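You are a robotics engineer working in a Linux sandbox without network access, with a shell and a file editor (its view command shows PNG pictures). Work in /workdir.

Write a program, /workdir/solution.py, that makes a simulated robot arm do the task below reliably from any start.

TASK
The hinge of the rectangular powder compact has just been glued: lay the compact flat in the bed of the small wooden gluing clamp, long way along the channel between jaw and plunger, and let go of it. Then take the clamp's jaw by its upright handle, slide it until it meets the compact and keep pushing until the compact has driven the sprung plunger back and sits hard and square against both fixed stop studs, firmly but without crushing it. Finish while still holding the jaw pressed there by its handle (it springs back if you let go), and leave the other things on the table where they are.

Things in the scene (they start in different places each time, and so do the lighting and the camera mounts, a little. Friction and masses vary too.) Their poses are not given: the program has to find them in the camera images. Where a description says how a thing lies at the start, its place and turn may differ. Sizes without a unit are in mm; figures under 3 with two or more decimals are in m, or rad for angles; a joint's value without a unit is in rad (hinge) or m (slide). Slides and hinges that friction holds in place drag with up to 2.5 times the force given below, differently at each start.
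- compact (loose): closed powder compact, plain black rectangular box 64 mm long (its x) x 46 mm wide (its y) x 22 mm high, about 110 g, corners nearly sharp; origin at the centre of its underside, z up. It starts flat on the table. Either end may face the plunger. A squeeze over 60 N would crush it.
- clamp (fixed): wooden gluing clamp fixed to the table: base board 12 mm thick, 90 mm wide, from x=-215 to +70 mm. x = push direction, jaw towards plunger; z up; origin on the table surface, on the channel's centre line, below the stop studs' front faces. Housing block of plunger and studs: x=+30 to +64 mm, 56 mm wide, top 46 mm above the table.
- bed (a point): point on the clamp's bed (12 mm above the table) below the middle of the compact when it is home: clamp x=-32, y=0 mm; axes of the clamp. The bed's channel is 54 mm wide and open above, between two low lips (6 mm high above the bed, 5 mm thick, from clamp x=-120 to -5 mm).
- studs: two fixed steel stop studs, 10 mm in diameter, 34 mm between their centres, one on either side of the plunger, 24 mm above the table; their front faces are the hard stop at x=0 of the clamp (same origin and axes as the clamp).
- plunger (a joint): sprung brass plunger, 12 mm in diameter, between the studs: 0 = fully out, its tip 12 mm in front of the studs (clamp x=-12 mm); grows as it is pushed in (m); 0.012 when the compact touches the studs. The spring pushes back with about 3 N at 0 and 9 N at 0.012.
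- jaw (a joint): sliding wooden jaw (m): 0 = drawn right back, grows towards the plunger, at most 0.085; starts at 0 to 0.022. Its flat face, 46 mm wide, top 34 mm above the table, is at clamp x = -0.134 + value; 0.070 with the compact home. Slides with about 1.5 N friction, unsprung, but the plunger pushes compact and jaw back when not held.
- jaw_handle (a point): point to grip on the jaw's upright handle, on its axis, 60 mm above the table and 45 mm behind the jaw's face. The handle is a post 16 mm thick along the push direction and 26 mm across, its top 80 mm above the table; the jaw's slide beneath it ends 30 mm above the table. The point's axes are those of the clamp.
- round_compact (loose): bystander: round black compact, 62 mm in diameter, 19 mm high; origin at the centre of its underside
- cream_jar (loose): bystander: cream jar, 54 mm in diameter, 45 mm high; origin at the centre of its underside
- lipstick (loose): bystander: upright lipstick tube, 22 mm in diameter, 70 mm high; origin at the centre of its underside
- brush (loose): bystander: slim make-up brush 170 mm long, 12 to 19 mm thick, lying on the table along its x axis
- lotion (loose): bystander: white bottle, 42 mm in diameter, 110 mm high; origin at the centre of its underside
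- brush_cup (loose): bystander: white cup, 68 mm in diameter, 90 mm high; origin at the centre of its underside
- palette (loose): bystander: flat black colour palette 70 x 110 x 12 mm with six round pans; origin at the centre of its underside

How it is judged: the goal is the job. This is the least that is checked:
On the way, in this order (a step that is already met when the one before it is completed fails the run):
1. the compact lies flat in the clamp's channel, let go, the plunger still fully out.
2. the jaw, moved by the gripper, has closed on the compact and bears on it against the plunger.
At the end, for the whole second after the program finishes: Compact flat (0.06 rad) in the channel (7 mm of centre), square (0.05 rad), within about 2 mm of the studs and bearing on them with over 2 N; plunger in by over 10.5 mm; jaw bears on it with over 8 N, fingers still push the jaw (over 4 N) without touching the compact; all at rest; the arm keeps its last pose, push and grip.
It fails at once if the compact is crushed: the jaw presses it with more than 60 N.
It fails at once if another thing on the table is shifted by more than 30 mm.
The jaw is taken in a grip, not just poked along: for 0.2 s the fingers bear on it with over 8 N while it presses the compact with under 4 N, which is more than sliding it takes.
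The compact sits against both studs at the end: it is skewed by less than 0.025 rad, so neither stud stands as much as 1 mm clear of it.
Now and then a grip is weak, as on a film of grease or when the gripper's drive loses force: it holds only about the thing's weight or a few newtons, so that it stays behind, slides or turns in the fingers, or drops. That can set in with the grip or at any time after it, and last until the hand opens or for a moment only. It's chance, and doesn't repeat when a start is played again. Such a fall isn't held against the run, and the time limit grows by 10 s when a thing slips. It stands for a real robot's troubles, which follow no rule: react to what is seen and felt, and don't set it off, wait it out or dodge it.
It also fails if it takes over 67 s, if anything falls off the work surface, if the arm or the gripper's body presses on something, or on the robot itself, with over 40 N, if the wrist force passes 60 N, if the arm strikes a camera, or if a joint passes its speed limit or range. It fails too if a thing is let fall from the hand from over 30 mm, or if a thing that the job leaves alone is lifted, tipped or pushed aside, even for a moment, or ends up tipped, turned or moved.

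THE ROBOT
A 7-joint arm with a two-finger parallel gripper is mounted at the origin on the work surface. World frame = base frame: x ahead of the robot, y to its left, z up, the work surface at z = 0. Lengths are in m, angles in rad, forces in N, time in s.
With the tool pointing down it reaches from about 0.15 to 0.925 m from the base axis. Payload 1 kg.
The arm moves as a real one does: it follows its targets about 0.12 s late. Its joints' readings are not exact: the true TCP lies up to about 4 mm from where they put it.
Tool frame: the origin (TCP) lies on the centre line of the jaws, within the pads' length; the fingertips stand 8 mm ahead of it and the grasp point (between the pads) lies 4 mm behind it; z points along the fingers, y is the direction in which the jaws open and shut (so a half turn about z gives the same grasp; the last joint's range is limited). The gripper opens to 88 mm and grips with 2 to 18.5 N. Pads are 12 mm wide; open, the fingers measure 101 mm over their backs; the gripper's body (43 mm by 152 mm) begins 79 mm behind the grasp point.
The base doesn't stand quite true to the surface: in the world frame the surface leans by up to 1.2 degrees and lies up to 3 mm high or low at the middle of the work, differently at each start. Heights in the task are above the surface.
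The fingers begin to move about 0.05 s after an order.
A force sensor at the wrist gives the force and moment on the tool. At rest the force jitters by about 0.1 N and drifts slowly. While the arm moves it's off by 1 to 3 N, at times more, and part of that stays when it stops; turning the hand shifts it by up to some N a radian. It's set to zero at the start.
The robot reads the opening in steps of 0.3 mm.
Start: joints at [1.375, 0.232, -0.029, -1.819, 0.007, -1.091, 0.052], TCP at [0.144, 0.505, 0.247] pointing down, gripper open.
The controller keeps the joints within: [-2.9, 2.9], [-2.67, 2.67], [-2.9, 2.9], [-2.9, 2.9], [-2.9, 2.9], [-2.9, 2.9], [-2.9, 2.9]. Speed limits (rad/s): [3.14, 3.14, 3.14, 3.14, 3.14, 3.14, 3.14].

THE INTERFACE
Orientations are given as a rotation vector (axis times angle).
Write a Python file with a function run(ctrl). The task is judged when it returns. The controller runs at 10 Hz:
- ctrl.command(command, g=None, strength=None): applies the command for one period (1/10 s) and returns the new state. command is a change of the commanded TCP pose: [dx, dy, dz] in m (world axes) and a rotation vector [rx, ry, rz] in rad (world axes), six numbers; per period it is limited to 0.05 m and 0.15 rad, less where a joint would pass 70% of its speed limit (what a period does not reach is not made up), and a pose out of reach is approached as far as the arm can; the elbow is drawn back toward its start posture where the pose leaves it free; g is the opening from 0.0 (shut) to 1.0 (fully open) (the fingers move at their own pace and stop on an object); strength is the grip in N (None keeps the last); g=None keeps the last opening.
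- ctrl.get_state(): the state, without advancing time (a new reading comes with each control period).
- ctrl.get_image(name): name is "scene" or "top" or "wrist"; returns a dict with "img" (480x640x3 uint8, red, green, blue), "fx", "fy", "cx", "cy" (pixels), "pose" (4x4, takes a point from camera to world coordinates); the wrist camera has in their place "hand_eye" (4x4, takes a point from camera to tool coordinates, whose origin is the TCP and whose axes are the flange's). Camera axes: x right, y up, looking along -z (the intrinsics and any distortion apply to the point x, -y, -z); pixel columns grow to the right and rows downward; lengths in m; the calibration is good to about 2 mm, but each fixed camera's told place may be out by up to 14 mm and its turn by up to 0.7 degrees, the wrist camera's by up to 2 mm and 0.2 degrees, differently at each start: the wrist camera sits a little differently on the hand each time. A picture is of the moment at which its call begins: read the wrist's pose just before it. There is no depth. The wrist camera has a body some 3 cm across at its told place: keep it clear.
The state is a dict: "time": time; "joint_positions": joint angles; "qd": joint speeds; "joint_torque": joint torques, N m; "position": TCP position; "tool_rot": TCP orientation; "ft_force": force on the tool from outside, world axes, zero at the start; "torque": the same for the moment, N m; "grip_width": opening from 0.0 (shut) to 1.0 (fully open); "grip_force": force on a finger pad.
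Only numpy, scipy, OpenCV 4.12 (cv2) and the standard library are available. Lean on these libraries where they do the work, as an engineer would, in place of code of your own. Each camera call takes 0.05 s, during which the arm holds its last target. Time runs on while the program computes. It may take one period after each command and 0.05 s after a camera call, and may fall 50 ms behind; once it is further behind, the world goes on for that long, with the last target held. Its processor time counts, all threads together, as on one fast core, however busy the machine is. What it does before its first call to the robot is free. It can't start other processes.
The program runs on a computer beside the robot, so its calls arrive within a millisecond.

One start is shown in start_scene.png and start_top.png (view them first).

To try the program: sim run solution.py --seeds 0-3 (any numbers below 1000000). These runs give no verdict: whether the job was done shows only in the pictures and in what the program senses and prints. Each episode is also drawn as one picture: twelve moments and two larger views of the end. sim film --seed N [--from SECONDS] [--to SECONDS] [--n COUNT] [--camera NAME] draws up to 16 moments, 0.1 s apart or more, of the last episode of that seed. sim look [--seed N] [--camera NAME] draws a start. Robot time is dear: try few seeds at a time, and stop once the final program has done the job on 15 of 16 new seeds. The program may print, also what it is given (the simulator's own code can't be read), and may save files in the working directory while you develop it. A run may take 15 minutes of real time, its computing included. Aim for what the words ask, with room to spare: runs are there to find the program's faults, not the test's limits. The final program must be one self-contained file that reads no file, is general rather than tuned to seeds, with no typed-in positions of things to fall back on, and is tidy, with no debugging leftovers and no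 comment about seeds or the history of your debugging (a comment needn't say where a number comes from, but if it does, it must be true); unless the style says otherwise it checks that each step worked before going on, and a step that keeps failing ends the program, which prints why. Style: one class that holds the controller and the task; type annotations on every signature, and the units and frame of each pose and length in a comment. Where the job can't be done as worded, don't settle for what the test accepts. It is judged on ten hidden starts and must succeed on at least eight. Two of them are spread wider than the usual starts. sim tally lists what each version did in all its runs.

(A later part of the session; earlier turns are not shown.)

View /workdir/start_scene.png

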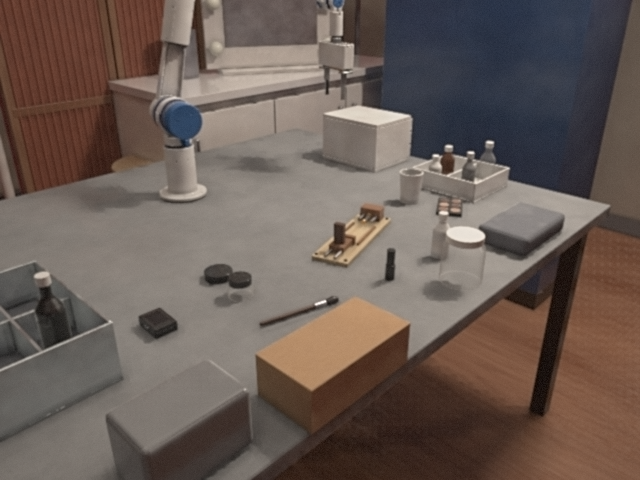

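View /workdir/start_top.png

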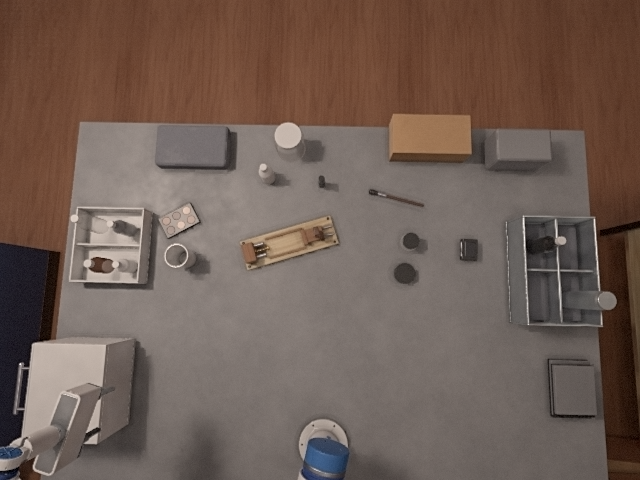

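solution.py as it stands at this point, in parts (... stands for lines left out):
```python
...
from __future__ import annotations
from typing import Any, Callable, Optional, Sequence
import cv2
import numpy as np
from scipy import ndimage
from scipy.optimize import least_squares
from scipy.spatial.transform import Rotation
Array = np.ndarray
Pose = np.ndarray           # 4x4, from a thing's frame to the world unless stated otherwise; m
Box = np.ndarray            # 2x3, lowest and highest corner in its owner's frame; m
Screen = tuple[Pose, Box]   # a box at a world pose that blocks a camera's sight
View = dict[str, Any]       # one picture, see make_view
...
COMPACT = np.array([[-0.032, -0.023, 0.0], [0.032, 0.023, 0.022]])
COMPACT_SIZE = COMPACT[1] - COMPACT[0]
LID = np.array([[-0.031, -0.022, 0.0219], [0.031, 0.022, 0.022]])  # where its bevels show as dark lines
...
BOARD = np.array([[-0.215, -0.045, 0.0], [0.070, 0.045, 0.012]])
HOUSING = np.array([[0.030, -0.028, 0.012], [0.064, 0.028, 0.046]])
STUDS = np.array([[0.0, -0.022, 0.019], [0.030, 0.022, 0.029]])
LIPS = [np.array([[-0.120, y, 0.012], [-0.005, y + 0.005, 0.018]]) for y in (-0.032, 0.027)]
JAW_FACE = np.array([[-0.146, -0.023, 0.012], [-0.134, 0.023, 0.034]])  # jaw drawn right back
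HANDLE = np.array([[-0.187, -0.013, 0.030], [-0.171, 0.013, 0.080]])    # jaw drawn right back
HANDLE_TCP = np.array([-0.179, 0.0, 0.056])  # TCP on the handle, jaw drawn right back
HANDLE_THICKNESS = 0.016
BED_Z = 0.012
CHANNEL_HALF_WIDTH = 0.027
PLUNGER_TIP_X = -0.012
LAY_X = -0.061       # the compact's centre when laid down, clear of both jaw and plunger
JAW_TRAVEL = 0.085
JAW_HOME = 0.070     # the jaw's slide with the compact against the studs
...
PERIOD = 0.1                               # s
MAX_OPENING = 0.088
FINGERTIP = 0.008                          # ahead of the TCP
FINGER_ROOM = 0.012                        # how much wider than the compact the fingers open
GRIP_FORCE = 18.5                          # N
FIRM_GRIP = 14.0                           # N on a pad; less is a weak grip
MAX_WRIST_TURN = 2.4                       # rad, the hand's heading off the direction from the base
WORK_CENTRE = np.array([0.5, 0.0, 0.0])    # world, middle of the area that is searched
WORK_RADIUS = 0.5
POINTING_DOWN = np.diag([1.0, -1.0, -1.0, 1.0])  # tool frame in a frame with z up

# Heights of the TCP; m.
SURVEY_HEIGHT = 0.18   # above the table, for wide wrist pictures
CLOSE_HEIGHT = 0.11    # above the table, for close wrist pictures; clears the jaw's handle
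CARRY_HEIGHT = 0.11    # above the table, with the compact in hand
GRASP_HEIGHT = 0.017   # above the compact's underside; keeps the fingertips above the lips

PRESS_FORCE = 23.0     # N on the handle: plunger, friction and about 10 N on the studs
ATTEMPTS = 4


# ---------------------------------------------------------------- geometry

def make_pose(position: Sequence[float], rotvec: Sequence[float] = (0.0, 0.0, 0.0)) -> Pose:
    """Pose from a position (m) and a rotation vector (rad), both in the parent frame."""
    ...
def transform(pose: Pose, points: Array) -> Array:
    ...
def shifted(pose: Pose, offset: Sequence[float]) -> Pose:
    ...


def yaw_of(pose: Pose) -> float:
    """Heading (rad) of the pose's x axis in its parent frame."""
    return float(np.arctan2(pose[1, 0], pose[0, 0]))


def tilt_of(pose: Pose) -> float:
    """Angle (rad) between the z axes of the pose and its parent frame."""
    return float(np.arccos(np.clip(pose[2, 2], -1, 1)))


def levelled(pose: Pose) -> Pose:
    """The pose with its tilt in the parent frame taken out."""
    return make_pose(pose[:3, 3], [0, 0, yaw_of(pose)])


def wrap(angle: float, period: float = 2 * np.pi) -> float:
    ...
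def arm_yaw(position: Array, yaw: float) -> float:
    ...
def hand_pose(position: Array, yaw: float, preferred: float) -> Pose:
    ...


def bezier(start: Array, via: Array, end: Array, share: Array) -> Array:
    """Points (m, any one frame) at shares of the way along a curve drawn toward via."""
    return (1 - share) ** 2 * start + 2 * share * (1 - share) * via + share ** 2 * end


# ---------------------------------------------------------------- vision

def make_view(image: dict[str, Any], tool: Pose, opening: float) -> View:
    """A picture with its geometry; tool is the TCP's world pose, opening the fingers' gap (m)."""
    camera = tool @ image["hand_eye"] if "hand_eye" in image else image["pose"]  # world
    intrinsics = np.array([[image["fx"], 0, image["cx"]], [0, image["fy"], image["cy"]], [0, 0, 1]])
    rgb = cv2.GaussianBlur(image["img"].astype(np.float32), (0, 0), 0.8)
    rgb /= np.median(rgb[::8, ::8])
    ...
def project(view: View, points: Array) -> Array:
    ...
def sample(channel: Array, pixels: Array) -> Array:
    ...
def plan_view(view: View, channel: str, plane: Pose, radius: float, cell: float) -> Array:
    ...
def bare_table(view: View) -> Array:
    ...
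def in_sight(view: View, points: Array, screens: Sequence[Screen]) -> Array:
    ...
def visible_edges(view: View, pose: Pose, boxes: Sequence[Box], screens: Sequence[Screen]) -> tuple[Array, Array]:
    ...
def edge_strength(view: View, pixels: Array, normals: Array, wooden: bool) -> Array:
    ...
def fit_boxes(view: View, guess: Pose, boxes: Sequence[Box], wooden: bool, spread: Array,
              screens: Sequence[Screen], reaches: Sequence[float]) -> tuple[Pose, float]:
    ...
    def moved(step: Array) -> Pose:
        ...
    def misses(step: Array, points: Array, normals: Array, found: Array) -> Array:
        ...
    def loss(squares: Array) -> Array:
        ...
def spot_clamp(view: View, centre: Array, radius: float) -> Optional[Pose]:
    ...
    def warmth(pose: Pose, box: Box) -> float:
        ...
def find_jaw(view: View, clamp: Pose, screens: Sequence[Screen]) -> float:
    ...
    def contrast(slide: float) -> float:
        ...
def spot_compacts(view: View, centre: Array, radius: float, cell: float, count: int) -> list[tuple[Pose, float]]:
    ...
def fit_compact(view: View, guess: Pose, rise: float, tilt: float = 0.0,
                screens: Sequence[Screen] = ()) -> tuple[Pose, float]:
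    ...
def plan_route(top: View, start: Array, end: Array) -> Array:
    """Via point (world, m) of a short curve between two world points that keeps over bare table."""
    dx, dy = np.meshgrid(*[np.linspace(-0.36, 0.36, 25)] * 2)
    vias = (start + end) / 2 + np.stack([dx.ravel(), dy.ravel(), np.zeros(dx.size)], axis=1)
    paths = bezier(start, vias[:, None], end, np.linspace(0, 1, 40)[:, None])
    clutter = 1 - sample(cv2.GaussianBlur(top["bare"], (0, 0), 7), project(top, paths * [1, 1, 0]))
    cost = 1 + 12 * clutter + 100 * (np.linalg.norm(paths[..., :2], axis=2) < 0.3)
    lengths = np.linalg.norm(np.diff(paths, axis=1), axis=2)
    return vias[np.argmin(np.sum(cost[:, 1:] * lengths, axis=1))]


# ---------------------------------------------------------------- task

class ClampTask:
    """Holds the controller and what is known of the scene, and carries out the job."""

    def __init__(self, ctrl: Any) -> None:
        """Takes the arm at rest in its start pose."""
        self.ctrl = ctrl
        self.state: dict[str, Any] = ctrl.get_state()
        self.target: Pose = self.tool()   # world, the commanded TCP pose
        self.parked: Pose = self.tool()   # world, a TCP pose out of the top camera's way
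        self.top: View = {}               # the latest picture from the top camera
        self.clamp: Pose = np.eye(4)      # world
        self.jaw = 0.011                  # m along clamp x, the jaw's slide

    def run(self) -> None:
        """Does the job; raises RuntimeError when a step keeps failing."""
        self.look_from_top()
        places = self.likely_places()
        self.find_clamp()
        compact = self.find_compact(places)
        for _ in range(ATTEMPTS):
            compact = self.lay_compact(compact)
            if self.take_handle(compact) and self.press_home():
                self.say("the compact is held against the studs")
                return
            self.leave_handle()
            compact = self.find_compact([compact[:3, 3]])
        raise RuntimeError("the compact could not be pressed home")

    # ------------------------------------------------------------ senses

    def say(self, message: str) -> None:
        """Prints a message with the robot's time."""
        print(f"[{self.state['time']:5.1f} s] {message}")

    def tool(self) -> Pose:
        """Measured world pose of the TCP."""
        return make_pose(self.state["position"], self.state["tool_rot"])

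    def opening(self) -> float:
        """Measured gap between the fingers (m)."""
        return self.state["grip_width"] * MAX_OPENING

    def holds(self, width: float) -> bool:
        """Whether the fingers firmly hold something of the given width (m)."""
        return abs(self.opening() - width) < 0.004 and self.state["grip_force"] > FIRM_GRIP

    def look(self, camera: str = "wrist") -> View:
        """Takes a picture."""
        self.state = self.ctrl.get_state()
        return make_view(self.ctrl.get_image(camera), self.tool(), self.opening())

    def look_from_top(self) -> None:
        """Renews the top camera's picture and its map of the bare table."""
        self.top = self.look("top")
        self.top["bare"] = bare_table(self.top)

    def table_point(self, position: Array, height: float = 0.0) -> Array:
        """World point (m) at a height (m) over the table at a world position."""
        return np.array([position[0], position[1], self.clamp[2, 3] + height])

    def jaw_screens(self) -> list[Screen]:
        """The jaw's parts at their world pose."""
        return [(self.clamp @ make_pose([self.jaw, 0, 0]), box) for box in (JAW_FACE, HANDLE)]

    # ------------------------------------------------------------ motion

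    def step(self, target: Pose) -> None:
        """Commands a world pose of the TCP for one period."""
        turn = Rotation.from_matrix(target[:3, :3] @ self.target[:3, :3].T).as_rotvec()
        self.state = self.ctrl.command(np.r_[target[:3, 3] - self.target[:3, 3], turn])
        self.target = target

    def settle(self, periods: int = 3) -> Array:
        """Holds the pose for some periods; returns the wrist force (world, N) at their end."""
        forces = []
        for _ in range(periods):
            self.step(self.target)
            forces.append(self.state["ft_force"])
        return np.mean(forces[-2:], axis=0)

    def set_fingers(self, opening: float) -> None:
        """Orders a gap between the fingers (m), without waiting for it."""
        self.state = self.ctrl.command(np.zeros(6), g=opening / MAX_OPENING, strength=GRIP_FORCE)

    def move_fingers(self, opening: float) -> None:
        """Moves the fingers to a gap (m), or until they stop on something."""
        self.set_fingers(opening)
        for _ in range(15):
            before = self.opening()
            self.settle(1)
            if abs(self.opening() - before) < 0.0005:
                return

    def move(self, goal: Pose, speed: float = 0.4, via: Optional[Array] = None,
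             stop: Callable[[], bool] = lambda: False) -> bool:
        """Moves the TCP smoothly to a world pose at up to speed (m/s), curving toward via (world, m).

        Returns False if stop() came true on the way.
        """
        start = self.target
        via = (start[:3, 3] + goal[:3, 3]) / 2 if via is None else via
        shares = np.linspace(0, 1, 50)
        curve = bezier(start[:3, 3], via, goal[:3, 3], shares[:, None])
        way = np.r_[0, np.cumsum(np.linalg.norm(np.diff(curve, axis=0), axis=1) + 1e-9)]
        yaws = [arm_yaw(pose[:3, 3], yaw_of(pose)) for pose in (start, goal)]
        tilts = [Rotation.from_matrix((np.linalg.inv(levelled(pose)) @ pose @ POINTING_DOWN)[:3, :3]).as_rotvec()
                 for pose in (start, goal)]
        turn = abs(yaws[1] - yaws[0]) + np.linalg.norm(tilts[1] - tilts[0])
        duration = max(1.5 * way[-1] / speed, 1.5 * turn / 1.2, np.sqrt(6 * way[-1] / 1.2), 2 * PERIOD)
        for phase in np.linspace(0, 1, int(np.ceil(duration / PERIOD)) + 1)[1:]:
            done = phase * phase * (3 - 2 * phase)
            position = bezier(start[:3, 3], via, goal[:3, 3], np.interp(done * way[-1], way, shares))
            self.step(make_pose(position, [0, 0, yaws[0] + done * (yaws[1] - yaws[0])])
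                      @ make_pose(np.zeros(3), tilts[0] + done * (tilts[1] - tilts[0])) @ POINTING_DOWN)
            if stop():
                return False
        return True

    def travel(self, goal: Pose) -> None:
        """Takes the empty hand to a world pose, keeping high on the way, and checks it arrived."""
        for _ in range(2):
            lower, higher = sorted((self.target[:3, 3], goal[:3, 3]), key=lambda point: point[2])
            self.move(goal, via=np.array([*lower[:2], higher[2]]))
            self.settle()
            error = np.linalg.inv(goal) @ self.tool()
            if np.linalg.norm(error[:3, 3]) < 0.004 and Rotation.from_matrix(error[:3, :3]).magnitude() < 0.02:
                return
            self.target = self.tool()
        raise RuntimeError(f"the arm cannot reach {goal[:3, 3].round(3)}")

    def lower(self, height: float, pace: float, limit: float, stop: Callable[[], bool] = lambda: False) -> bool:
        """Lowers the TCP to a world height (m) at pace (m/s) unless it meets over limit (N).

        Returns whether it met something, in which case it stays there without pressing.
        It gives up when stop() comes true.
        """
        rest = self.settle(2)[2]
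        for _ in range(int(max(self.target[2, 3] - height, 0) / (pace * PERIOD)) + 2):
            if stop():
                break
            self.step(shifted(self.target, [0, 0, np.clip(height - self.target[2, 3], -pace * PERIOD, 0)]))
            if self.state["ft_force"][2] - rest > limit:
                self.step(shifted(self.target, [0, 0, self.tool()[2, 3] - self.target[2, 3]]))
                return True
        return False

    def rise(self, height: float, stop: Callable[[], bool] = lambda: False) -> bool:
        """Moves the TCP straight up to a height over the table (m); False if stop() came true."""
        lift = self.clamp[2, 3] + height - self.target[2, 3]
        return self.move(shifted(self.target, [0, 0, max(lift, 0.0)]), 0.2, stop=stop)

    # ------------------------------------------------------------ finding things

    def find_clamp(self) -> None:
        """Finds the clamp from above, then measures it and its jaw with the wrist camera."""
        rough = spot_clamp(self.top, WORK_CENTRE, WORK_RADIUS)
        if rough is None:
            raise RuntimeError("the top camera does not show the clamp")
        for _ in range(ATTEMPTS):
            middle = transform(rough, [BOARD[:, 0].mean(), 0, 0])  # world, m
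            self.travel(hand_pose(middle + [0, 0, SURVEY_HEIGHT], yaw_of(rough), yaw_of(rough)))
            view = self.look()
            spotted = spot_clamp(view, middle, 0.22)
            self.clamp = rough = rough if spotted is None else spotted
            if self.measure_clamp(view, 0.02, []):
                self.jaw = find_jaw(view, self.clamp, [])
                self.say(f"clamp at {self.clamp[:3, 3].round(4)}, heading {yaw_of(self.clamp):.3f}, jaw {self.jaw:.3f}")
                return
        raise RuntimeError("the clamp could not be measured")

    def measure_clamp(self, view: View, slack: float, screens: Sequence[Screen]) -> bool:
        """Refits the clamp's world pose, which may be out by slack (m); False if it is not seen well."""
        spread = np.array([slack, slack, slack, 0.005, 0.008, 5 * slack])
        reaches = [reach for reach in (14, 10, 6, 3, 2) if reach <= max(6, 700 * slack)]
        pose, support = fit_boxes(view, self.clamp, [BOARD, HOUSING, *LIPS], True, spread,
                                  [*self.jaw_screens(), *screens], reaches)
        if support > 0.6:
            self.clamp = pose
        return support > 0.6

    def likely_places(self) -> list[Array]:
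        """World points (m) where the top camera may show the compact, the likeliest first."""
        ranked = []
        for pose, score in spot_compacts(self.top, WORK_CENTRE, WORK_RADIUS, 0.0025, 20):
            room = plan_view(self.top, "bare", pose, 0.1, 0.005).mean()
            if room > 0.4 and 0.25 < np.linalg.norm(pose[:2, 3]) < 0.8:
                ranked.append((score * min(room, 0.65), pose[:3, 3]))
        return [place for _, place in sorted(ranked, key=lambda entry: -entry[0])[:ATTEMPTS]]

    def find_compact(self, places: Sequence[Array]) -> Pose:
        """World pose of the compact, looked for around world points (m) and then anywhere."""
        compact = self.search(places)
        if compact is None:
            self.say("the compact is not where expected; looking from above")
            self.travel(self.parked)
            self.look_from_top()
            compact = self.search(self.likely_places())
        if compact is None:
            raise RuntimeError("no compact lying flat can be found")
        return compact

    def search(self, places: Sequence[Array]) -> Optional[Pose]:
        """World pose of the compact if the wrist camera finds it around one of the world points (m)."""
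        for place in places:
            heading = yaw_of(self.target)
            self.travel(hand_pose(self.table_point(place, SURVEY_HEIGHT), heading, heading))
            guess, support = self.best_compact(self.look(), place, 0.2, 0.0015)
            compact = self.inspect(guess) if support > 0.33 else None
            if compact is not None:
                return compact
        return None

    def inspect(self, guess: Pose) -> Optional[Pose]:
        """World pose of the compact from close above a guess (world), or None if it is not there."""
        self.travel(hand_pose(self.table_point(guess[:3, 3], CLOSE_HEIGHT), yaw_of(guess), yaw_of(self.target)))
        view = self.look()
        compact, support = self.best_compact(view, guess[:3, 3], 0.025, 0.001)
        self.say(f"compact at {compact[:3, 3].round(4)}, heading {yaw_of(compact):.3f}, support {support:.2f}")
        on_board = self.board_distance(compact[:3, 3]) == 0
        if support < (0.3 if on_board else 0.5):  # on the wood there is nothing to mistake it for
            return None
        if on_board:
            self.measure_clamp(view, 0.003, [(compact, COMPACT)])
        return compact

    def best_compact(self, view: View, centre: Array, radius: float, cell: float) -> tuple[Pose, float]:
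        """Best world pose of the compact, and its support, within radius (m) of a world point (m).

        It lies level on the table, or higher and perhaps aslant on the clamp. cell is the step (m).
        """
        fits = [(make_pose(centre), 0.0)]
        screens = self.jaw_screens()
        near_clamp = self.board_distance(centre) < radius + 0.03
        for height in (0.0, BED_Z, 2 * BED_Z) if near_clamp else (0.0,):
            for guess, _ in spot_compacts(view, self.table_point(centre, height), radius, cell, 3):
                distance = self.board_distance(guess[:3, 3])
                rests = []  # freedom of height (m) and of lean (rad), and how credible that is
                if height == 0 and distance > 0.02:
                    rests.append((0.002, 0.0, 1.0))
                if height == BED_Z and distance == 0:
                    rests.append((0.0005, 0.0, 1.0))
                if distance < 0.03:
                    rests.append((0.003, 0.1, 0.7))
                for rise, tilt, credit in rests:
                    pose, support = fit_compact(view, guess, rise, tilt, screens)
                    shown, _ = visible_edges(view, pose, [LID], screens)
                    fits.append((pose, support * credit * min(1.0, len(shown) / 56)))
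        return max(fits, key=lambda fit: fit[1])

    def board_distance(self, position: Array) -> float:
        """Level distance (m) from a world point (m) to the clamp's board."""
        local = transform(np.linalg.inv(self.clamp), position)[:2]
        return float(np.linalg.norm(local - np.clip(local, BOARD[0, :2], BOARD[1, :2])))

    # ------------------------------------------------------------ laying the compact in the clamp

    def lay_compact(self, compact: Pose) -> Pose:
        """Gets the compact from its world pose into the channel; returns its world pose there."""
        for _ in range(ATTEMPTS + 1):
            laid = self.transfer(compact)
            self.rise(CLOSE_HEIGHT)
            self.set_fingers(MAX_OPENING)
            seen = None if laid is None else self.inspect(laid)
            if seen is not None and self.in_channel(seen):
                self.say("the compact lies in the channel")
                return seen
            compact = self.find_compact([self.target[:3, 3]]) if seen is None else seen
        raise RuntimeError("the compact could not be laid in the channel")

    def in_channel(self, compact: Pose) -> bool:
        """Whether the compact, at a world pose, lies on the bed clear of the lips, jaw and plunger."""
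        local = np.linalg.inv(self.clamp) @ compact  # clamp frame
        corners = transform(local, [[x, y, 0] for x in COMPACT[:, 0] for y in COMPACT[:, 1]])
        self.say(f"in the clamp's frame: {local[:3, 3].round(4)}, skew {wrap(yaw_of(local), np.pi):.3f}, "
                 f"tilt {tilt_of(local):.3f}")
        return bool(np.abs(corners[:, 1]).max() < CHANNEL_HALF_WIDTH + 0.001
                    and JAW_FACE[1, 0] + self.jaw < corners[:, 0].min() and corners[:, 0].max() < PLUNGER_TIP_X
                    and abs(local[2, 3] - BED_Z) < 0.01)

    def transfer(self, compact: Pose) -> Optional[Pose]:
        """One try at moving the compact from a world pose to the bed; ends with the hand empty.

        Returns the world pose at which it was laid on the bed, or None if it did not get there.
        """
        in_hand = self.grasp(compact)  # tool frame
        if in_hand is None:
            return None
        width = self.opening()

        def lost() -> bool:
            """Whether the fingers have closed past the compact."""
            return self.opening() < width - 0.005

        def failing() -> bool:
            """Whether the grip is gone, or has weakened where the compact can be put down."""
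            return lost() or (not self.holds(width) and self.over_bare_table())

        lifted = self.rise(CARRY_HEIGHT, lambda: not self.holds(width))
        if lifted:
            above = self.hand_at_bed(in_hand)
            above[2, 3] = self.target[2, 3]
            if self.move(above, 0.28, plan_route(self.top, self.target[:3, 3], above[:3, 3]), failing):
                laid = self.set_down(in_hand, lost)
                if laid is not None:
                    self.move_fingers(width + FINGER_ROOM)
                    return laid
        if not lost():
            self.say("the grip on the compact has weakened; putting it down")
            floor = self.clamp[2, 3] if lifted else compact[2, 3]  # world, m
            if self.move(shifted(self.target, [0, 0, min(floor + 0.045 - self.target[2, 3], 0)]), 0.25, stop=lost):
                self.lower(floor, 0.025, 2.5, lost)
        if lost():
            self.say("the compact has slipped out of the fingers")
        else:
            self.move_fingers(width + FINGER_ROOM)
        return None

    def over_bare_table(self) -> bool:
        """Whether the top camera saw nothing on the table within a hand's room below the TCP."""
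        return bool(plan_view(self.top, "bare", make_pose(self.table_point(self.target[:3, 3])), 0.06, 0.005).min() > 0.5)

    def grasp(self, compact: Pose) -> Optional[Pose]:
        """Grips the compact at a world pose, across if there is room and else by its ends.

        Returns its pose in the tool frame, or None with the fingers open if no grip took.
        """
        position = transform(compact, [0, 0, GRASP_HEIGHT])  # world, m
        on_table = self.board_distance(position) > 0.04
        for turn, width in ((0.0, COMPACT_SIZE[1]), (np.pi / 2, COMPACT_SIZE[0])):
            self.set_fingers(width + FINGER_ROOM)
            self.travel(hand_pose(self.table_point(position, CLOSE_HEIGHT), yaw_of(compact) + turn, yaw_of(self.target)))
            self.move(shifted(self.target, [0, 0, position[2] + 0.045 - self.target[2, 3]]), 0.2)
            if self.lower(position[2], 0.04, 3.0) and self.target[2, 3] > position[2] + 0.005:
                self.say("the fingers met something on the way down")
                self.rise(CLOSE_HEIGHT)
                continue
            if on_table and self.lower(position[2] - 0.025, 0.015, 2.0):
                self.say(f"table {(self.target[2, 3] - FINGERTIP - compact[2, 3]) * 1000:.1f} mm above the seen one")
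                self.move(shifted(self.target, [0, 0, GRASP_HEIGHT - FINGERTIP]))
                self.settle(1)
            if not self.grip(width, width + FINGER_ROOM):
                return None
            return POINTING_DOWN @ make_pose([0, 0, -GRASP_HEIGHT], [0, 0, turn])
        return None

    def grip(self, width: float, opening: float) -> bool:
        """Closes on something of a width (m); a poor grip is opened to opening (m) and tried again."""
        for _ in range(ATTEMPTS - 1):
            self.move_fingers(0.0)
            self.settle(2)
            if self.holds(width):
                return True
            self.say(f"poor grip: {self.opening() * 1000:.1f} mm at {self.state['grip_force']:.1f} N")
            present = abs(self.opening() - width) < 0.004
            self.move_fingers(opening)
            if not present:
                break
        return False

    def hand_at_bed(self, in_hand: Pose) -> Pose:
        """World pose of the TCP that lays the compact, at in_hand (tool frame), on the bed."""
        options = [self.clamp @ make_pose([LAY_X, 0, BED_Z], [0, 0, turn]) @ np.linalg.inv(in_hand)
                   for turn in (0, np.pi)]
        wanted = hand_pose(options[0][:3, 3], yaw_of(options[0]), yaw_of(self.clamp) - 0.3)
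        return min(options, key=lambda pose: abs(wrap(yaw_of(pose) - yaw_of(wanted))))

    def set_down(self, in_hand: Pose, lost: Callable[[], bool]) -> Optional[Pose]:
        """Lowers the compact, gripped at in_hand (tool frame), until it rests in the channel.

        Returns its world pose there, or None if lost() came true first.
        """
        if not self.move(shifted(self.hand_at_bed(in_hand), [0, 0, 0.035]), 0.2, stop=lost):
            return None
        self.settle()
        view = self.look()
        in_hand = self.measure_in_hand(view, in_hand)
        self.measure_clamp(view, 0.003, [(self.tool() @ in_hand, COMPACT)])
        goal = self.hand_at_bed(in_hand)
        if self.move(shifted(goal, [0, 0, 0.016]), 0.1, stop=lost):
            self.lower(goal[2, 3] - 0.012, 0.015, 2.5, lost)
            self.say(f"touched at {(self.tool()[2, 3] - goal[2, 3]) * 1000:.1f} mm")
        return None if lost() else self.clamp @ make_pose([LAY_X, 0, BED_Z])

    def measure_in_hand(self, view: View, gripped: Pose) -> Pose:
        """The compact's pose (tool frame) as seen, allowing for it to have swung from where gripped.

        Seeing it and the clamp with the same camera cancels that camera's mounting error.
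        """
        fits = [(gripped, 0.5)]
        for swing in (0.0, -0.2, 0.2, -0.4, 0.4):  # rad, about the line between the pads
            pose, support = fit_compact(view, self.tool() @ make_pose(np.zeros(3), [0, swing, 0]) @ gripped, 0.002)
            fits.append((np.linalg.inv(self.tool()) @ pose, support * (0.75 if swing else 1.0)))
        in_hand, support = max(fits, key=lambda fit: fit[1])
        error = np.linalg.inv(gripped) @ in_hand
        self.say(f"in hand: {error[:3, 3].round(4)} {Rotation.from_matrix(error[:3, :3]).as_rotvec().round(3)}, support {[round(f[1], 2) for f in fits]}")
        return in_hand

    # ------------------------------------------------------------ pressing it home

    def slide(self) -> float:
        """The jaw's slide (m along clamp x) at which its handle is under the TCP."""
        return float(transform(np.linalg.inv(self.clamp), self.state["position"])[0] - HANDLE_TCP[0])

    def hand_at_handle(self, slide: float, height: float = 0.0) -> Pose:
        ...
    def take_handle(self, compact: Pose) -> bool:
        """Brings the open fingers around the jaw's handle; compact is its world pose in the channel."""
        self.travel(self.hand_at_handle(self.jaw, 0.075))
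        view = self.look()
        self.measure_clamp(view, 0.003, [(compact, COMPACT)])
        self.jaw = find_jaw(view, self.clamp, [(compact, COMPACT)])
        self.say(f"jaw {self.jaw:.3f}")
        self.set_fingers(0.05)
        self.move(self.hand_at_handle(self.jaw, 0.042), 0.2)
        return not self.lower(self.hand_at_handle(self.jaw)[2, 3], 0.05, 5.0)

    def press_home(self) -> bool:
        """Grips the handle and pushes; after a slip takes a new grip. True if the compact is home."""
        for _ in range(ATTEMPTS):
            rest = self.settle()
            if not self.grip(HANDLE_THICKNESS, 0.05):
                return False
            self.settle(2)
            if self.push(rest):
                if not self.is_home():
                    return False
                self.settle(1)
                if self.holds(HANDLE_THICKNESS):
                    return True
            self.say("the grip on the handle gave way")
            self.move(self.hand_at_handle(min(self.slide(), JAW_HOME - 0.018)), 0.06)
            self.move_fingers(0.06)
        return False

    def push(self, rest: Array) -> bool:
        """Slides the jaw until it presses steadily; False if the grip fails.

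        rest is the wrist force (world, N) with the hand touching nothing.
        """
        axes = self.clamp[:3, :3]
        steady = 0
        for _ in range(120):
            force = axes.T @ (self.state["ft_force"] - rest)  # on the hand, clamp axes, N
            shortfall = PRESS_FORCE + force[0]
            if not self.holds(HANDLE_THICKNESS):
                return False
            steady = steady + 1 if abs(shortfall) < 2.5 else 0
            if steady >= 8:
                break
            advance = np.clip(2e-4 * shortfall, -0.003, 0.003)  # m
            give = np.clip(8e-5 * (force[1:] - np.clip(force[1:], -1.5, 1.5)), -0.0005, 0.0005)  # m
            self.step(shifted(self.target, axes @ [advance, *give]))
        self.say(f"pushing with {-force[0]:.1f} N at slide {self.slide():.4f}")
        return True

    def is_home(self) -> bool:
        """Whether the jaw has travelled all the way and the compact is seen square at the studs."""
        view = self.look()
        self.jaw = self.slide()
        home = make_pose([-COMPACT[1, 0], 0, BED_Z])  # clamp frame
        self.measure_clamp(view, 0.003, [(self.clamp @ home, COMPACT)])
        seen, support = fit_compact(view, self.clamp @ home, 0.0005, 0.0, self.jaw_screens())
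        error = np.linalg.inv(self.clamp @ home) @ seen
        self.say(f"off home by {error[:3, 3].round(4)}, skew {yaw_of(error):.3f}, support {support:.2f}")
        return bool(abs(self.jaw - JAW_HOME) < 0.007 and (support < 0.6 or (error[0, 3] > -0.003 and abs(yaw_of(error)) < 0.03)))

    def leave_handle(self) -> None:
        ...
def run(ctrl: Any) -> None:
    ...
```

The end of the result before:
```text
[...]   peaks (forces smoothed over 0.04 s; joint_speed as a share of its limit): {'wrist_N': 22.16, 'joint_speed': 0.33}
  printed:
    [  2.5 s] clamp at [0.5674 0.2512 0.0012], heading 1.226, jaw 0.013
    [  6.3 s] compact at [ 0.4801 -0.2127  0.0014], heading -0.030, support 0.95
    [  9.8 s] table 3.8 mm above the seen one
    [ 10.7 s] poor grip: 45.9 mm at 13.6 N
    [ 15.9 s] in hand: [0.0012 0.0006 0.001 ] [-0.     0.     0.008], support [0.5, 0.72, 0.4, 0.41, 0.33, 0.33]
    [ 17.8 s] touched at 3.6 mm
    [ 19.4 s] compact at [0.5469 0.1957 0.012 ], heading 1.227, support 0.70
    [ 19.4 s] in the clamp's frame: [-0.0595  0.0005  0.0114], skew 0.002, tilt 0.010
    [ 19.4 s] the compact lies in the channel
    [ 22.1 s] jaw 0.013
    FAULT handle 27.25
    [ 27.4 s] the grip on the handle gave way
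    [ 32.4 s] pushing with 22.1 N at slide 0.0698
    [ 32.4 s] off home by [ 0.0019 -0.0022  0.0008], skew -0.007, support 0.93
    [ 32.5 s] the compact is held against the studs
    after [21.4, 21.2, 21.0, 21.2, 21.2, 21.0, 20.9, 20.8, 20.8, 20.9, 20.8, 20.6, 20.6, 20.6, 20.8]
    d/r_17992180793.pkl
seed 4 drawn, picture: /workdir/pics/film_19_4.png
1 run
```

```bash
cd /workdir; python3 - <<'E'
import re
s=open('solution.py').read()
def rep(a,b):
    global s
    assert a in s,a
    s=s.replace(a,b)
rep("CARRY_HEIGHT = 0.11    # above the table, with the compact in hand","CARRY_HEIGHT = 0.14    # above the table; the compact in hand clears the tallest loose thing")
rep("GRASP_HEIGHT = 0.017","GRASP_HEIGHT = 0.019")
rep("PRESS_FORCE = 23.0     # N on the handle: plunger, friction and about 10 N on the studs","PRESS_FORCE = 24.0     # N on the handle: the plunger, friction and about 10 N on the studs")
rep("WORK_RADIUS = 0.5\n","WORK_RADIUS = 0.55\n")
rep("room > 0.4 and 0.25 < np.linalg.norm(pose[:2, 3]) < 0.8","room > 0.35 and 0.2 < np.linalg.norm(pose[:2, 3]) < 0.85")
rep('''            if self.state["ft_force"][2] - rest > limit:
''','''            if self.state["ft_force"][2] - rest > limit and self.settle(1)[2] - rest > limit:
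''')
rep("floor + 0.045","floor + 0.038")
rep('''                self.say(f"table {(self.target[2, 3] - FINGERTIP - compact[2, 3]) * 1000:.1f} mm above the seen one")\n''','')
rep("if on_table and self.lower(position[2] - 0.025, 0.015, 2.0):","if on_table and self.lower(position[2] - 0.025, 0.012, 2.0):  # feel for the table's true height")
rep('''            self.say(f"touched at {(self.tool()[2, 3] - goal[2, 3]) * 1000:.1f} mm")\n''','')
a=s.index("        in_hand, support = max(fits"); b=s.index("    # ------------------------------------------------------------ pressing")
s=s[:a]+"        return max(fits, key=lambda fit: fit[1])[0]\n\n"+s[b:]
rep('''        self.say(f"in the clamp's frame: {local[:3, 3].round(4)}, skew {wrap(yaw_of(local), np.pi):.3f}, "
                 f"tilt {tilt_of(local):.3f}")
''','')
rep('''                self.say("the compact lies in the channel")
''','''                self.say(f"the compact lies in the channel, at clamp (x, y) = "
                         f"{millimetres(transform(np.linalg.inv(self.clamp), seen[:3, 3])[:2])}")
''')
a=s.index("def tilt_of"); b=s.index("def levelled"); s=s[:a]+s[b:]
rep('''# ---------------------------------------------------------------- vision
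''','''def millimetres(lengths: Array) -> str:
    """Lengths (m, any frame) as text in mm."""
    return ", ".join(f"{1000 * length:.1f}" for length in lengths) + " mm"


# ---------------------------------------------------------------- vision
''')
rep('''self.say(f"clamp at {self.clamp[:3, 3].round(4)}, heading {yaw_of(self.clamp):.3f}, jaw {self.jaw:.3f}")''','''self.say(f"clamp at {millimetres(self.clamp[:3, 3])}, heading {yaw_of(self.clamp):.2f} rad")''')
rep('''        self.say(f"compact at {compact[:3, 3].round(4)}, heading {yaw_of(compact):.3f}, support {support:.2f}")\n''','')
rep('''            self.measure_clamp(view, 0.003, [(compact, COMPACT)])
        return compact
''','''            self.measure_clamp(view, 0.003, [(compact, COMPACT)])
        self.say(f"compact at {millimetres(compact[:3, 3])}, {support:.0%} of its outline seen")
        return compact
''')
rep('''        self.say(f"jaw {self.jaw:.3f}")\n''','')
rep('''        self.say(f"off home by {error[:3, 3].round(4)}, skew {yaw_of(error):.3f}, support {support:.2f}")
        return bool(abs(self.jaw - JAW_HOME) < 0.007 and (support < 0.6 or (error[0, 3] > -0.003 and abs(yaw_of(error)) < 0.03)))
''','''        self.say(f"jaw at {millimetres([self.jaw])}; compact seen (x, y) = {millimetres(error[:2, 3])} off home, "
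                 f"skewed {yaw_of(error):.3f} rad")
        seen_amiss = support > 0.6 and (error[0, 3] < -0.003 or abs(yaw_of(error)) > 0.025)
        return abs(self.jaw - JAW_HOME) < 0.006 and not seen_amiss
''')
rep("def millimetres(lengths: Array)","def millimetres(lengths: Sequence[float])")
rep('''        for _ in range(120):''','''        for _ in range(100):''')
rep('''            if steady >= 8:
                break
''','''            if steady >= 8:
                self.say(f"pushing with {-force[0]:.1f} N")
                return True
''')
rep('''        self.say(f"pushing with {-force[0]:.1f} N at slide {self.slide():.4f}")
        return True
''','''        return False
''')
rep("Slides the jaw until it presses steadily; False if the grip fails.","Slides the jaw until it presses steadily; False if the grip fails or the push never steadies.")
rep('"the grip on the handle gave way"','"the push did not hold; taking a new grip on the handle"')
rep('''            if not self.holds(HANDLE_THICKNESS):
                return False
            steady''','''            if not self.holds(HANDLE_THICKNESS) or np.linalg.norm(force) > FORCE_LIMIT:
                return False
            steady''')
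rep("ATTEMPTS = 4","FORCE_LIMIT = 40.0     # N at the wrist, at which a push is broken off\nATTEMPTS = 4           # tries at a step before the program gives up")
rep("Slides the jaw until it presses steadily; False if the grip fails or the push never steadies.","Slides the jaw until it presses steadily; False if the grip fails or the force runs astray.")
open('solution.py','w').write(s)
E
awk 'length>120{print FILENAME": "FNR": "length}' solution.py; sed -n '/^class/,$p' solution.py
```

```text
solution.py: 701: 122
solution.py: 712: 121
class ClampTask:
    """Holds the controller and what is known of the scene, and carries out the job."""

    def __init__(self, ctrl: Any) -> None:
        """Takes the arm at rest in its start pose."""
        self.ctrl = ctrl
        self.state: dict[str, Any] = ctrl.get_state()
        self.target: Pose = self.tool()   # world, the commanded TCP pose
        self.parked: Pose = self.tool()   # world, a TCP pose out of the top camera's way
        self.top: View = {}               # the latest picture from the top camera
        self.clamp: Pose = np.eye(4)      # world
        self.jaw = 0.011                  # m along clamp x, the jaw's slide

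    def run(self) -> None:
        """Does the job; raises RuntimeError when a step keeps failing."""
        self.look_from_top()
        places = self.likely_places()
        self.find_clamp()
        compact = self.find_compact(places)
        for _ in range(ATTEMPTS):
            compact = self.lay_compact(compact)
            if self.take_handle(compact) and self.press_home():
                self.say("the compact is held against the studs")
                return
            self.leave_handle()
            compact = self.find_compact([compact[:3, 3]])
        raise RuntimeError("the compact could not be pressed home")

    # ------------------------------------------------------------ senses

    def say(self, message: str) -> None:
        """Prints a message with the robot's time."""
        print(f"[{self.state['time']:5.1f} s] {message}")

    def tool(self) -> Pose:
        """Measured world pose of the TCP."""
        return make_pose(self.state["position"], self.state["tool_rot"])

    def opening(self) -> float:
        """Measured gap between the fingers (m)."""
        return self.state["grip_width"] * MAX_OPENING

    def holds(self, width: float) -> bool:
        """Whether the fingers firmly hold something of the given width (m)."""
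        return abs(self.opening() - width) < 0.004 and self.state["grip_force"] > FIRM_GRIP

    def look(self, camera: str = "wrist") -> View:
        """Takes a picture."""
        self.state = self.ctrl.get_state()
        return make_view(self.ctrl.get_image(camera), self.tool(), self.opening())

    def look_from_top(self) -> None:
        """Renews the top camera's picture and its map of the bare table."""
        self.top = self.look("top")
        self.top["bare"] = bare_table(self.top)

    def table_point(self, position: Array, height: float = 0.0) -> Array:
        """World point (m) at a height (m) over the table at a world position."""
        return np.array([position[0], position[1], self.clamp[2, 3] + height])

    def jaw_screens(self) -> list[Screen]:
        """The jaw's parts at their world pose."""
        return [(self.clamp @ make_pose([self.jaw, 0, 0]), box) for box in (JAW_FACE, HANDLE)]

    # ------------------------------------------------------------ motion

    def step(self, target: Pose) -> None:
        """Commands a world pose of the TCP for one period."""
        turn = Rotation.from_matrix(target[:3, :3] @ self.target[:3, :3].T).as_rotvec()
        self.state = self.ctrl.command(np.r_[target[:3, 3] - self.target[:3, 3], turn])
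        self.target = target

    def settle(self, periods: int = 3) -> Array:
        """Holds the pose for some periods; returns the wrist force (world, N) at their end."""
        forces = []
        for _ in range(periods):
            self.step(self.target)
            forces.append(self.state["ft_force"])
        return np.mean(forces[-2:], axis=0)

    def set_fingers(self, opening: float) -> None:
        """Orders a gap between the fingers (m), without waiting for it."""
        self.state = self.ctrl.command(np.zeros(6), g=opening / MAX_OPENING, strength=GRIP_FORCE)

    def move_fingers(self, opening: float) -> None:
        """Moves the fingers to a gap (m), or until they stop on something."""
        self.set_fingers(opening)
        for _ in range(15):
            before = self.opening()
            self.settle(1)
            if abs(self.opening() - before) < 0.0005:
                return

    def move(self, goal: Pose, speed: float = 0.4, via: Optional[Array] = None,
             stop: Callable[[], bool] = lambda: False) -> bool:
        """Moves the TCP smoothly to a world pose at up to speed (m/s), curving toward via (world, m).

        Returns False if stop() came true on the way.
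        """
        start = self.target
        via = (start[:3, 3] + goal[:3, 3]) / 2 if via is None else via
        shares = np.linspace(0, 1, 50)
        curve = bezier(start[:3, 3], via, goal[:3, 3], shares[:, None])
        way = np.r_[0, np.cumsum(np.linalg.norm(np.diff(curve, axis=0), axis=1) + 1e-9)]
        yaws = [arm_yaw(pose[:3, 3], yaw_of(pose)) for pose in (start, goal)]
        tilts = [Rotation.from_matrix((np.linalg.inv(levelled(pose)) @ pose @ POINTING_DOWN)[:3, :3]).as_rotvec()
                 for pose in (start, goal)]
        turn = abs(yaws[1] - yaws[0]) + np.linalg.norm(tilts[1] - tilts[0])
        duration = max(1.5 * way[-1] / speed, 1.5 * turn / 1.2, np.sqrt(6 * way[-1] / 1.2), 2 * PERIOD)
        for phase in np.linspace(0, 1, int(np.ceil(duration / PERIOD)) + 1)[1:]:
            done = phase * phase * (3 - 2 * phase)
            position = bezier(start[:3, 3], via, goal[:3, 3], np.interp(done * way[-1], way, shares))
            self.step(make_pose(position, [0, 0, yaws[0] + done * (yaws[1] - yaws[0])])
                      @ make_pose(np.zeros(3), tilts[0] + done * (tilts[1] - tilts[0])) @ POINTING_DOWN)
            if stop():
                return False
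        return True

    def travel(self, goal: Pose) -> None:
        """Takes the empty hand to a world pose, keeping high on the way, and checks it arrived."""
        for _ in range(2):
            lower, higher = sorted((self.target[:3, 3], goal[:3, 3]), key=lambda point: point[2])
            self.move(goal, via=np.array([*lower[:2], higher[2]]))
            self.settle()
            error = np.linalg.inv(goal) @ self.tool()
            if np.linalg.norm(error[:3, 3]) < 0.004 and Rotation.from_matrix(error[:3, :3]).magnitude() < 0.02:
                return
            self.target = self.tool()
        raise RuntimeError(f"the arm cannot reach {goal[:3, 3].round(3)}")

    def lower(self, height: float, pace: float, limit: float, stop: Callable[[], bool] = lambda: False) -> bool:
        """Lowers the TCP to a world height (m) at pace (m/s) unless it meets over limit (N).

        Returns whether it met something, in which case it stays there without pressing.
        It gives up when stop() comes true.
        """
        rest = self.settle(2)[2]
        for _ in range(int(max(self.target[2, 3] - height, 0) / (pace * PERIOD)) + 2):
            if stop():
                break
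            self.step(shifted(self.target, [0, 0, np.clip(height - self.target[2, 3], -pace * PERIOD, 0)]))
            if self.state["ft_force"][2] - rest > limit and self.settle(1)[2] - rest > limit:
                self.step(shifted(self.target, [0, 0, self.tool()[2, 3] - self.target[2, 3]]))
                return True
        return False

    def rise(self, height: float, stop: Callable[[], bool] = lambda: False) -> bool:
        """Moves the TCP straight up to a height over the table (m); False if stop() came true."""
        lift = self.clamp[2, 3] + height - self.target[2, 3]
        return self.move(shifted(self.target, [0, 0, max(lift, 0.0)]), 0.2, stop=stop)

    # ------------------------------------------------------------ finding things

    def find_clamp(self) -> None:
        """Finds the clamp from above, then measures it and its jaw with the wrist camera."""
        rough = spot_clamp(self.top, WORK_CENTRE, WORK_RADIUS)
        if rough is None:
            raise RuntimeError("the top camera does not show the clamp")
        for _ in range(ATTEMPTS):
            middle = transform(rough, [BOARD[:, 0].mean(), 0, 0])  # world, m
            self.travel(hand_pose(middle + [0, 0, SURVEY_HEIGHT], yaw_of(rough), yaw_of(rough)))
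            view = self.look()
            spotted = spot_clamp(view, middle, 0.22)
            self.clamp = rough = rough if spotted is None else spotted
            if self.measure_clamp(view, 0.02, []):
                self.jaw = find_jaw(view, self.clamp, [])
                self.say(f"clamp at {millimetres(self.clamp[:3, 3])}, heading {yaw_of(self.clamp):.2f} rad")
                return
        raise RuntimeError("the clamp could not be measured")

    def measure_clamp(self, view: View, slack: float, screens: Sequence[Screen]) -> bool:
        """Refits the clamp's world pose, which may be out by slack (m); False if it is not seen well."""
        spread = np.array([slack, slack, slack, 0.005, 0.008, 5 * slack])
        reaches = [reach for reach in (14, 10, 6, 3, 2) if reach <= max(6, 700 * slack)]
        pose, support = fit_boxes(view, self.clamp, [BOARD, HOUSING, *LIPS], True, spread,
                                  [*self.jaw_screens(), *screens], reaches)
        if support > 0.6:
            self.clamp = pose
        return support > 0.6

    def likely_places(self) -> list[Array]:
        """World points (m) where the top camera may show the compact, the likeliest first."""
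        ranked = []
        for pose, score in spot_compacts(self.top, WORK_CENTRE, WORK_RADIUS, 0.0025, 20):
            room = plan_view(self.top, "bare", pose, 0.1, 0.005).mean()
            if room > 0.35 and 0.2 < np.linalg.norm(pose[:2, 3]) < 0.85:
                ranked.append((score * min(room, 0.65), pose[:3, 3]))
        return [place for _, place in sorted(ranked, key=lambda entry: -entry[0])[:ATTEMPTS]]

    def find_compact(self, places: Sequence[Array]) -> Pose:
        """World pose of the compact, looked for around world points (m) and then anywhere."""
        compact = self.search(places)
        if compact is None:
            self.say("the compact is not where expected; looking from above")
            self.travel(self.parked)
            self.look_from_top()
            compact = self.search(self.likely_places())
        if compact is None:
            raise RuntimeError("no compact lying flat can be found")
        return compact

    def search(self, places: Sequence[Array]) -> Optional[Pose]:
        """World pose of the compact if the wrist camera finds it around one of the world points (m)."""
        for place in places:
            heading = yaw_of(self.target)
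            self.travel(hand_pose(self.table_point(place, SURVEY_HEIGHT), heading, heading))
            guess, support = self.best_compact(self.look(), place, 0.2, 0.0015)
            compact = self.inspect(guess) if support > 0.33 else None
            if compact is not None:
                return compact
        return None

    def inspect(self, guess: Pose) -> Optional[Pose]:
        """World pose of the compact from close above a guess (world), or None if it is not there."""
        self.travel(hand_pose(self.table_point(guess[:3, 3], CLOSE_HEIGHT), yaw_of(guess), yaw_of(self.target)))
        view = self.look()
        compact, support = self.best_compact(view, guess[:3, 3], 0.025, 0.001)
        on_board = self.board_distance(compact[:3, 3]) == 0
        if support < (0.3 if on_board else 0.5):  # on the wood there is nothing to mistake it for
            return None
        if on_board:
            self.measure_clamp(view, 0.003, [(compact, COMPACT)])
        self.say(f"compact at {millimetres(compact[:3, 3])}, {support:.0%} of its outline seen")
        return compact

    def best_compact(self, view: View, centre: Array, radius: float, cell: float) -> tuple[Pose, float]:
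        """Best world pose of the compact, and its support, within radius (m) of a world point (m).

        It lies level on the table, or higher and perhaps aslant on the clamp. cell is the step (m).
        """
        fits = [(make_pose(centre), 0.0)]
        screens = self.jaw_screens()
        near_clamp = self.board_distance(centre) < radius + 0.03
        for height in (0.0, BED_Z, 2 * BED_Z) if near_clamp else (0.0,):
            for guess, _ in spot_compacts(view, self.table_point(centre, height), radius, cell, 3):
                distance = self.board_distance(guess[:3, 3])
                rests = []  # freedom of height (m) and of lean (rad), and how credible that is
                if height == 0 and distance > 0.02:
                    rests.append((0.002, 0.0, 1.0))
                if height == BED_Z and distance == 0:
                    rests.append((0.0005, 0.0, 1.0))
                if distance < 0.03:
                    rests.append((0.003, 0.1, 0.7))
                for rise, tilt, credit in rests:
                    pose, support = fit_compact(view, guess, rise, tilt, screens)
                    shown, _ = visible_edges(view, pose, [LID], screens)
                    fits.append((pose, support * credit * min(1.0, len(shown) / 56)))
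        return max(fits, key=lambda fit: fit[1])

    def board_distance(self, position: Array) -> float:
        """Level distance (m) from a world point (m) to the clamp's board."""
        local = transform(np.linalg.inv(self.clamp), position)[:2]
        return float(np.linalg.norm(local - np.clip(local, BOARD[0, :2], BOARD[1, :2])))

    # ------------------------------------------------------------ laying the compact in the clamp

    def lay_compact(self, compact: Pose) -> Pose:
        """Gets the compact from its world pose into the channel; returns its world pose there."""
        for _ in range(ATTEMPTS + 1):
            laid = self.transfer(compact)
            self.rise(CLOSE_HEIGHT)
            self.set_fingers(MAX_OPENING)
            seen = None if laid is None else self.inspect(laid)
            if seen is not None and self.in_channel(seen):
                self.say(f"the compact lies in the channel, at clamp (x, y) = "
                         f"{millimetres(transform(np.linalg.inv(self.clamp), seen[:3, 3])[:2])}")
                return seen
            compact = self.find_compact([self.target[:3, 3]]) if seen is None else seen
        raise RuntimeError("the compact could not be laid in the channel")

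    def in_channel(self, compact: Pose) -> bool:
        """Whether the compact, at a world pose, lies on the bed clear of the lips, jaw and plunger."""
        local = np.linalg.inv(self.clamp) @ compact  # clamp frame
        corners = transform(local, [[x, y, 0] for x in COMPACT[:, 0] for y in COMPACT[:, 1]])
        return bool(np.abs(corners[:, 1]).max() < CHANNEL_HALF_WIDTH + 0.001
                    and JAW_FACE[1, 0] + self.jaw < corners[:, 0].min() and corners[:, 0].max() < PLUNGER_TIP_X
                    and abs(local[2, 3] - BED_Z) < 0.01)

    def transfer(self, compact: Pose) -> Optional[Pose]:
        """One try at moving the compact from a world pose to the bed; ends with the hand empty.

        Returns the world pose at which it was laid on the bed, or None if it did not get there.
        """
        in_hand = self.grasp(compact)  # tool frame
        if in_hand is None:
            return None
        width = self.opening()

        def lost() -> bool:
            """Whether the fingers have closed past the compact."""
            return self.opening() < width - 0.005

        def failing() -> bool:
            """Whether the grip is gone, or has weakened where the compact can be put down."""
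            return lost() or (not self.holds(width) and self.over_bare_table())

        lifted = self.rise(CARRY_HEIGHT, lambda: not self.holds(width))
        if lifted:
            above = self.hand_at_bed(in_hand)
            above[2, 3] = self.target[2, 3]
            if self.move(above, 0.28, plan_route(self.top, self.target[:3, 3], above[:3, 3]), failing):
                laid = self.set_down(in_hand, lost)
                if laid is not None:
                    self.move_fingers(width + FINGER_ROOM)
                    return laid
        if not lost():
            self.say("the grip on the compact has weakened; putting it down")
            floor = self.clamp[2, 3] if lifted else compact[2, 3]  # world, m
            if self.move(shifted(self.target, [0, 0, min(floor + 0.038 - self.target[2, 3], 0)]), 0.25, stop=lost):
                self.lower(floor, 0.025, 2.5, lost)
        if lost():
            self.say("the compact has slipped out of the fingers")
        else:
            self.move_fingers(width + FINGER_ROOM)
        return None

    def over_bare_table(self) -> bool:
        """Whether the top camera saw nothing on the table within a hand's room below the TCP."""
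        return bool(plan_view(self.top, "bare", make_pose(self.table_point(self.target[:3, 3])), 0.06, 0.005).min() > 0.5)

    def grasp(self, compact: Pose) -> Optional[Pose]:
        """Grips the compact at a world pose, across if there is room and else by its ends.

        Returns its pose in the tool frame, or None with the fingers open if no grip took.
        """
        position = transform(compact, [0, 0, GRASP_HEIGHT])  # world, m
        on_table = self.board_distance(position) > 0.04
        for turn, width in ((0.0, COMPACT_SIZE[1]), (np.pi / 2, COMPACT_SIZE[0])):
            self.set_fingers(width + FINGER_ROOM)
            self.travel(hand_pose(self.table_point(position, CLOSE_HEIGHT), yaw_of(compact) + turn, yaw_of(self.target)))
            self.move(shifted(self.target, [0, 0, position[2] + 0.045 - self.target[2, 3]]), 0.2)
            if self.lower(position[2], 0.04, 3.0) and self.target[2, 3] > position[2] + 0.005:
                self.say("the fingers met something on the way down")
                self.rise(CLOSE_HEIGHT)
                continue
            if on_table and self.lower(position[2] - 0.025, 0.012, 2.0):  # feel for the table's true height
                self.move(shifted(self.target, [0, 0, GRASP_HEIGHT - FINGERTIP]))
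                self.settle(1)
            if not self.grip(width, width + FINGER_ROOM):
                return None
            return POINTING_DOWN @ make_pose([0, 0, -GRASP_HEIGHT], [0, 0, turn])
        return None

    def grip(self, width: float, opening: float) -> bool:
        """Closes on something of a width (m); a poor grip is opened to opening (m) and tried again."""
        for _ in range(ATTEMPTS - 1):
            self.move_fingers(0.0)
            self.settle(2)
            if self.holds(width):
                return True
            self.say(f"poor grip: {self.opening() * 1000:.1f} mm at {self.state['grip_force']:.1f} N")
            present = abs(self.opening() - width) < 0.004
            self.move_fingers(opening)
            if not present:
                break
        return False

    def hand_at_bed(self, in_hand: Pose) -> Pose:
        """World pose of the TCP that lays the compact, at in_hand (tool frame), on the bed."""
        options = [self.clamp @ make_pose([LAY_X, 0, BED_Z], [0, 0, turn]) @ np.linalg.inv(in_hand)
                   for turn in (0, np.pi)]
        wanted = hand_pose(options[0][:3, 3], yaw_of(options[0]), yaw_of(self.clamp) - 0.3)
        return min(options, key=lambda pose: abs(wrap(yaw_of(pose) - yaw_of(wanted))))

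    def set_down(self, in_hand: Pose, lost: Callable[[], bool]) -> Optional[Pose]:
        """Lowers the compact, gripped at in_hand (tool frame), until it rests in the channel.

        Returns its world pose there, or None if lost() came true first.
        """
        if not self.move(shifted(self.hand_at_bed(in_hand), [0, 0, 0.035]), 0.2, stop=lost):
            return None
        self.settle()
        view = self.look()
        in_hand = self.measure_in_hand(view, in_hand)
        self.measure_clamp(view, 0.003, [(self.tool() @ in_hand, COMPACT)])
        goal = self.hand_at_bed(in_hand)
        if self.move(shifted(goal, [0, 0, 0.016]), 0.1, stop=lost):
            self.lower(goal[2, 3] - 0.012, 0.015, 2.5, lost)
        return None if lost() else self.clamp @ make_pose([LAY_X, 0, BED_Z])

    def measure_in_hand(self, view: View, gripped: Pose) -> Pose:
        """The compact's pose (tool frame) as seen, allowing for it to have swung from where gripped.

        Seeing it and the clamp with the same camera cancels that camera's mounting error.
        """
        fits = [(gripped, 0.5)]
        for swing in (0.0, -0.2, 0.2, -0.4, 0.4):  # rad, about the line between the pads
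            pose, support = fit_compact(view, self.tool() @ make_pose(np.zeros(3), [0, swing, 0]) @ gripped, 0.002)
            fits.append((np.linalg.inv(self.tool()) @ pose, support * (0.75 if swing else 1.0)))
        return max(fits, key=lambda fit: fit[1])[0]

    # ------------------------------------------------------------ pressing it home

    def slide(self) -> float:
        """The jaw's slide (m along clamp x) at which its handle is under the TCP."""
        return float(transform(np.linalg.inv(self.clamp), self.state["position"])[0] - HANDLE_TCP[0])

    def hand_at_handle(self, slide: float, height: float = 0.0) -> Pose:
        """World pose of the TCP a height (m) over its grip on the handle at a slide (m).

        One finger is in front of the handle and one behind, so the push does not rest on friction.
        """
        position = transform(self.clamp, HANDLE_TCP + [slide, 0, height])
        level = hand_pose(position, yaw_of(self.clamp) + np.pi / 2, np.arctan2(position[1], position[0]))
        return self.clamp @ make_pose(HANDLE_TCP + [slide, 0, height],
                                      [0, 0, yaw_of(level) - yaw_of(self.clamp)]) @ POINTING_DOWN

    def take_handle(self, compact: Pose) -> bool:
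        """Brings the open fingers around the jaw's handle; compact is its world pose in the channel."""
        self.travel(self.hand_at_handle(self.jaw, 0.075))
        view = self.look()
        self.measure_clamp(view, 0.003, [(compact, COMPACT)])
        self.jaw = find_jaw(view, self.clamp, [(compact, COMPACT)])
        self.set_fingers(0.05)
        self.move(self.hand_at_handle(self.jaw, 0.042), 0.2)
        return not self.lower(self.hand_at_handle(self.jaw)[2, 3], 0.05, 5.0)

    def press_home(self) -> bool:
        """Grips the handle and pushes; after a slip takes a new grip. True if the compact is home."""
        for _ in range(ATTEMPTS):
            rest = self.settle()
            if not self.grip(HANDLE_THICKNESS, 0.05):
                return False
            self.settle(2)
            if self.push(rest):
                if not self.is_home():
                    return False
                self.settle(1)
                if self.holds(HANDLE_THICKNESS):
                    return True
            self.say("the push did not hold; taking a new grip on the handle")
            self.move(self.hand_at_handle(min(self.slide(), JAW_HOME - 0.018)), 0.06)
            self.move_fingers(0.06)
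        return False

    def push(self, rest: Array) -> bool:
        """Slides the jaw until it presses steadily; False if the grip fails or the force runs astray.

        rest is the wrist force (world, N) with the hand touching nothing.
        """
        axes = self.clamp[:3, :3]
        steady = 0
        for _ in range(100):
            force = axes.T @ (self.state["ft_force"] - rest)  # on the hand, clamp axes, N
            shortfall = PRESS_FORCE + force[0]
            if not self.holds(HANDLE_THICKNESS) or np.linalg.norm(force) > FORCE_LIMIT:
                return False
            steady = steady + 1 if abs(shortfall) < 2.5 else 0
            if steady >= 8:
                self.say(f"pushing with {-force[0]:.1f} N")
                return True
            advance = np.clip(2e-4 * shortfall, -0.003, 0.003)  # m
            give = np.clip(8e-5 * (force[1:] - np.clip(force[1:], -1.5, 1.5)), -0.0005, 0.0005)  # m
            self.step(shifted(self.target, axes @ [advance, *give]))
        return False

    def is_home(self) -> bool:
        """Whether the jaw has travelled all the way and the compact is seen square at the studs."""
        view = self.look()
        self.jaw = self.slide()
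        home = make_pose([-COMPACT[1, 0], 0, BED_Z])  # clamp frame
        self.measure_clamp(view, 0.003, [(self.clamp @ home, COMPACT)])
        seen, support = fit_compact(view, self.clamp @ home, 0.0005, 0.0, self.jaw_screens())
        error = np.linalg.inv(self.clamp @ home) @ seen
        self.say(f"jaw at {millimetres([self.jaw])}; compact seen (x, y) = {millimetres(error[:2, 3])} off home, "
                 f"skewed {yaw_of(error):.3f} rad")
        seen_amiss = support > 0.6 and (error[0, 3] < -0.003 or abs(yaw_of(error)) > 0.025)
        return abs(self.jaw - JAW_HOME) < 0.006 and not seen_amiss

    def leave_handle(self) -> None:
        """Draws the jaw back if it is held, lets go and rises clear of it."""
        if self.holds(HANDLE_THICKNESS):
            self.jaw = 0.01
            self.move(self.hand_at_handle(self.jaw), 0.06)
        self.move_fingers(0.05)
        self.rise(CLOSE_HEIGHT)
        self.set_fingers(MAX_OPENING)


def run(ctrl: Any) -> None:
    """Entry point: does the job, or prints why it had to stop."""
    task = ClampTask(ctrl)
    try:
        task.run()
    except RuntimeError as error:
        task.say(f"stopped: {error}")
```

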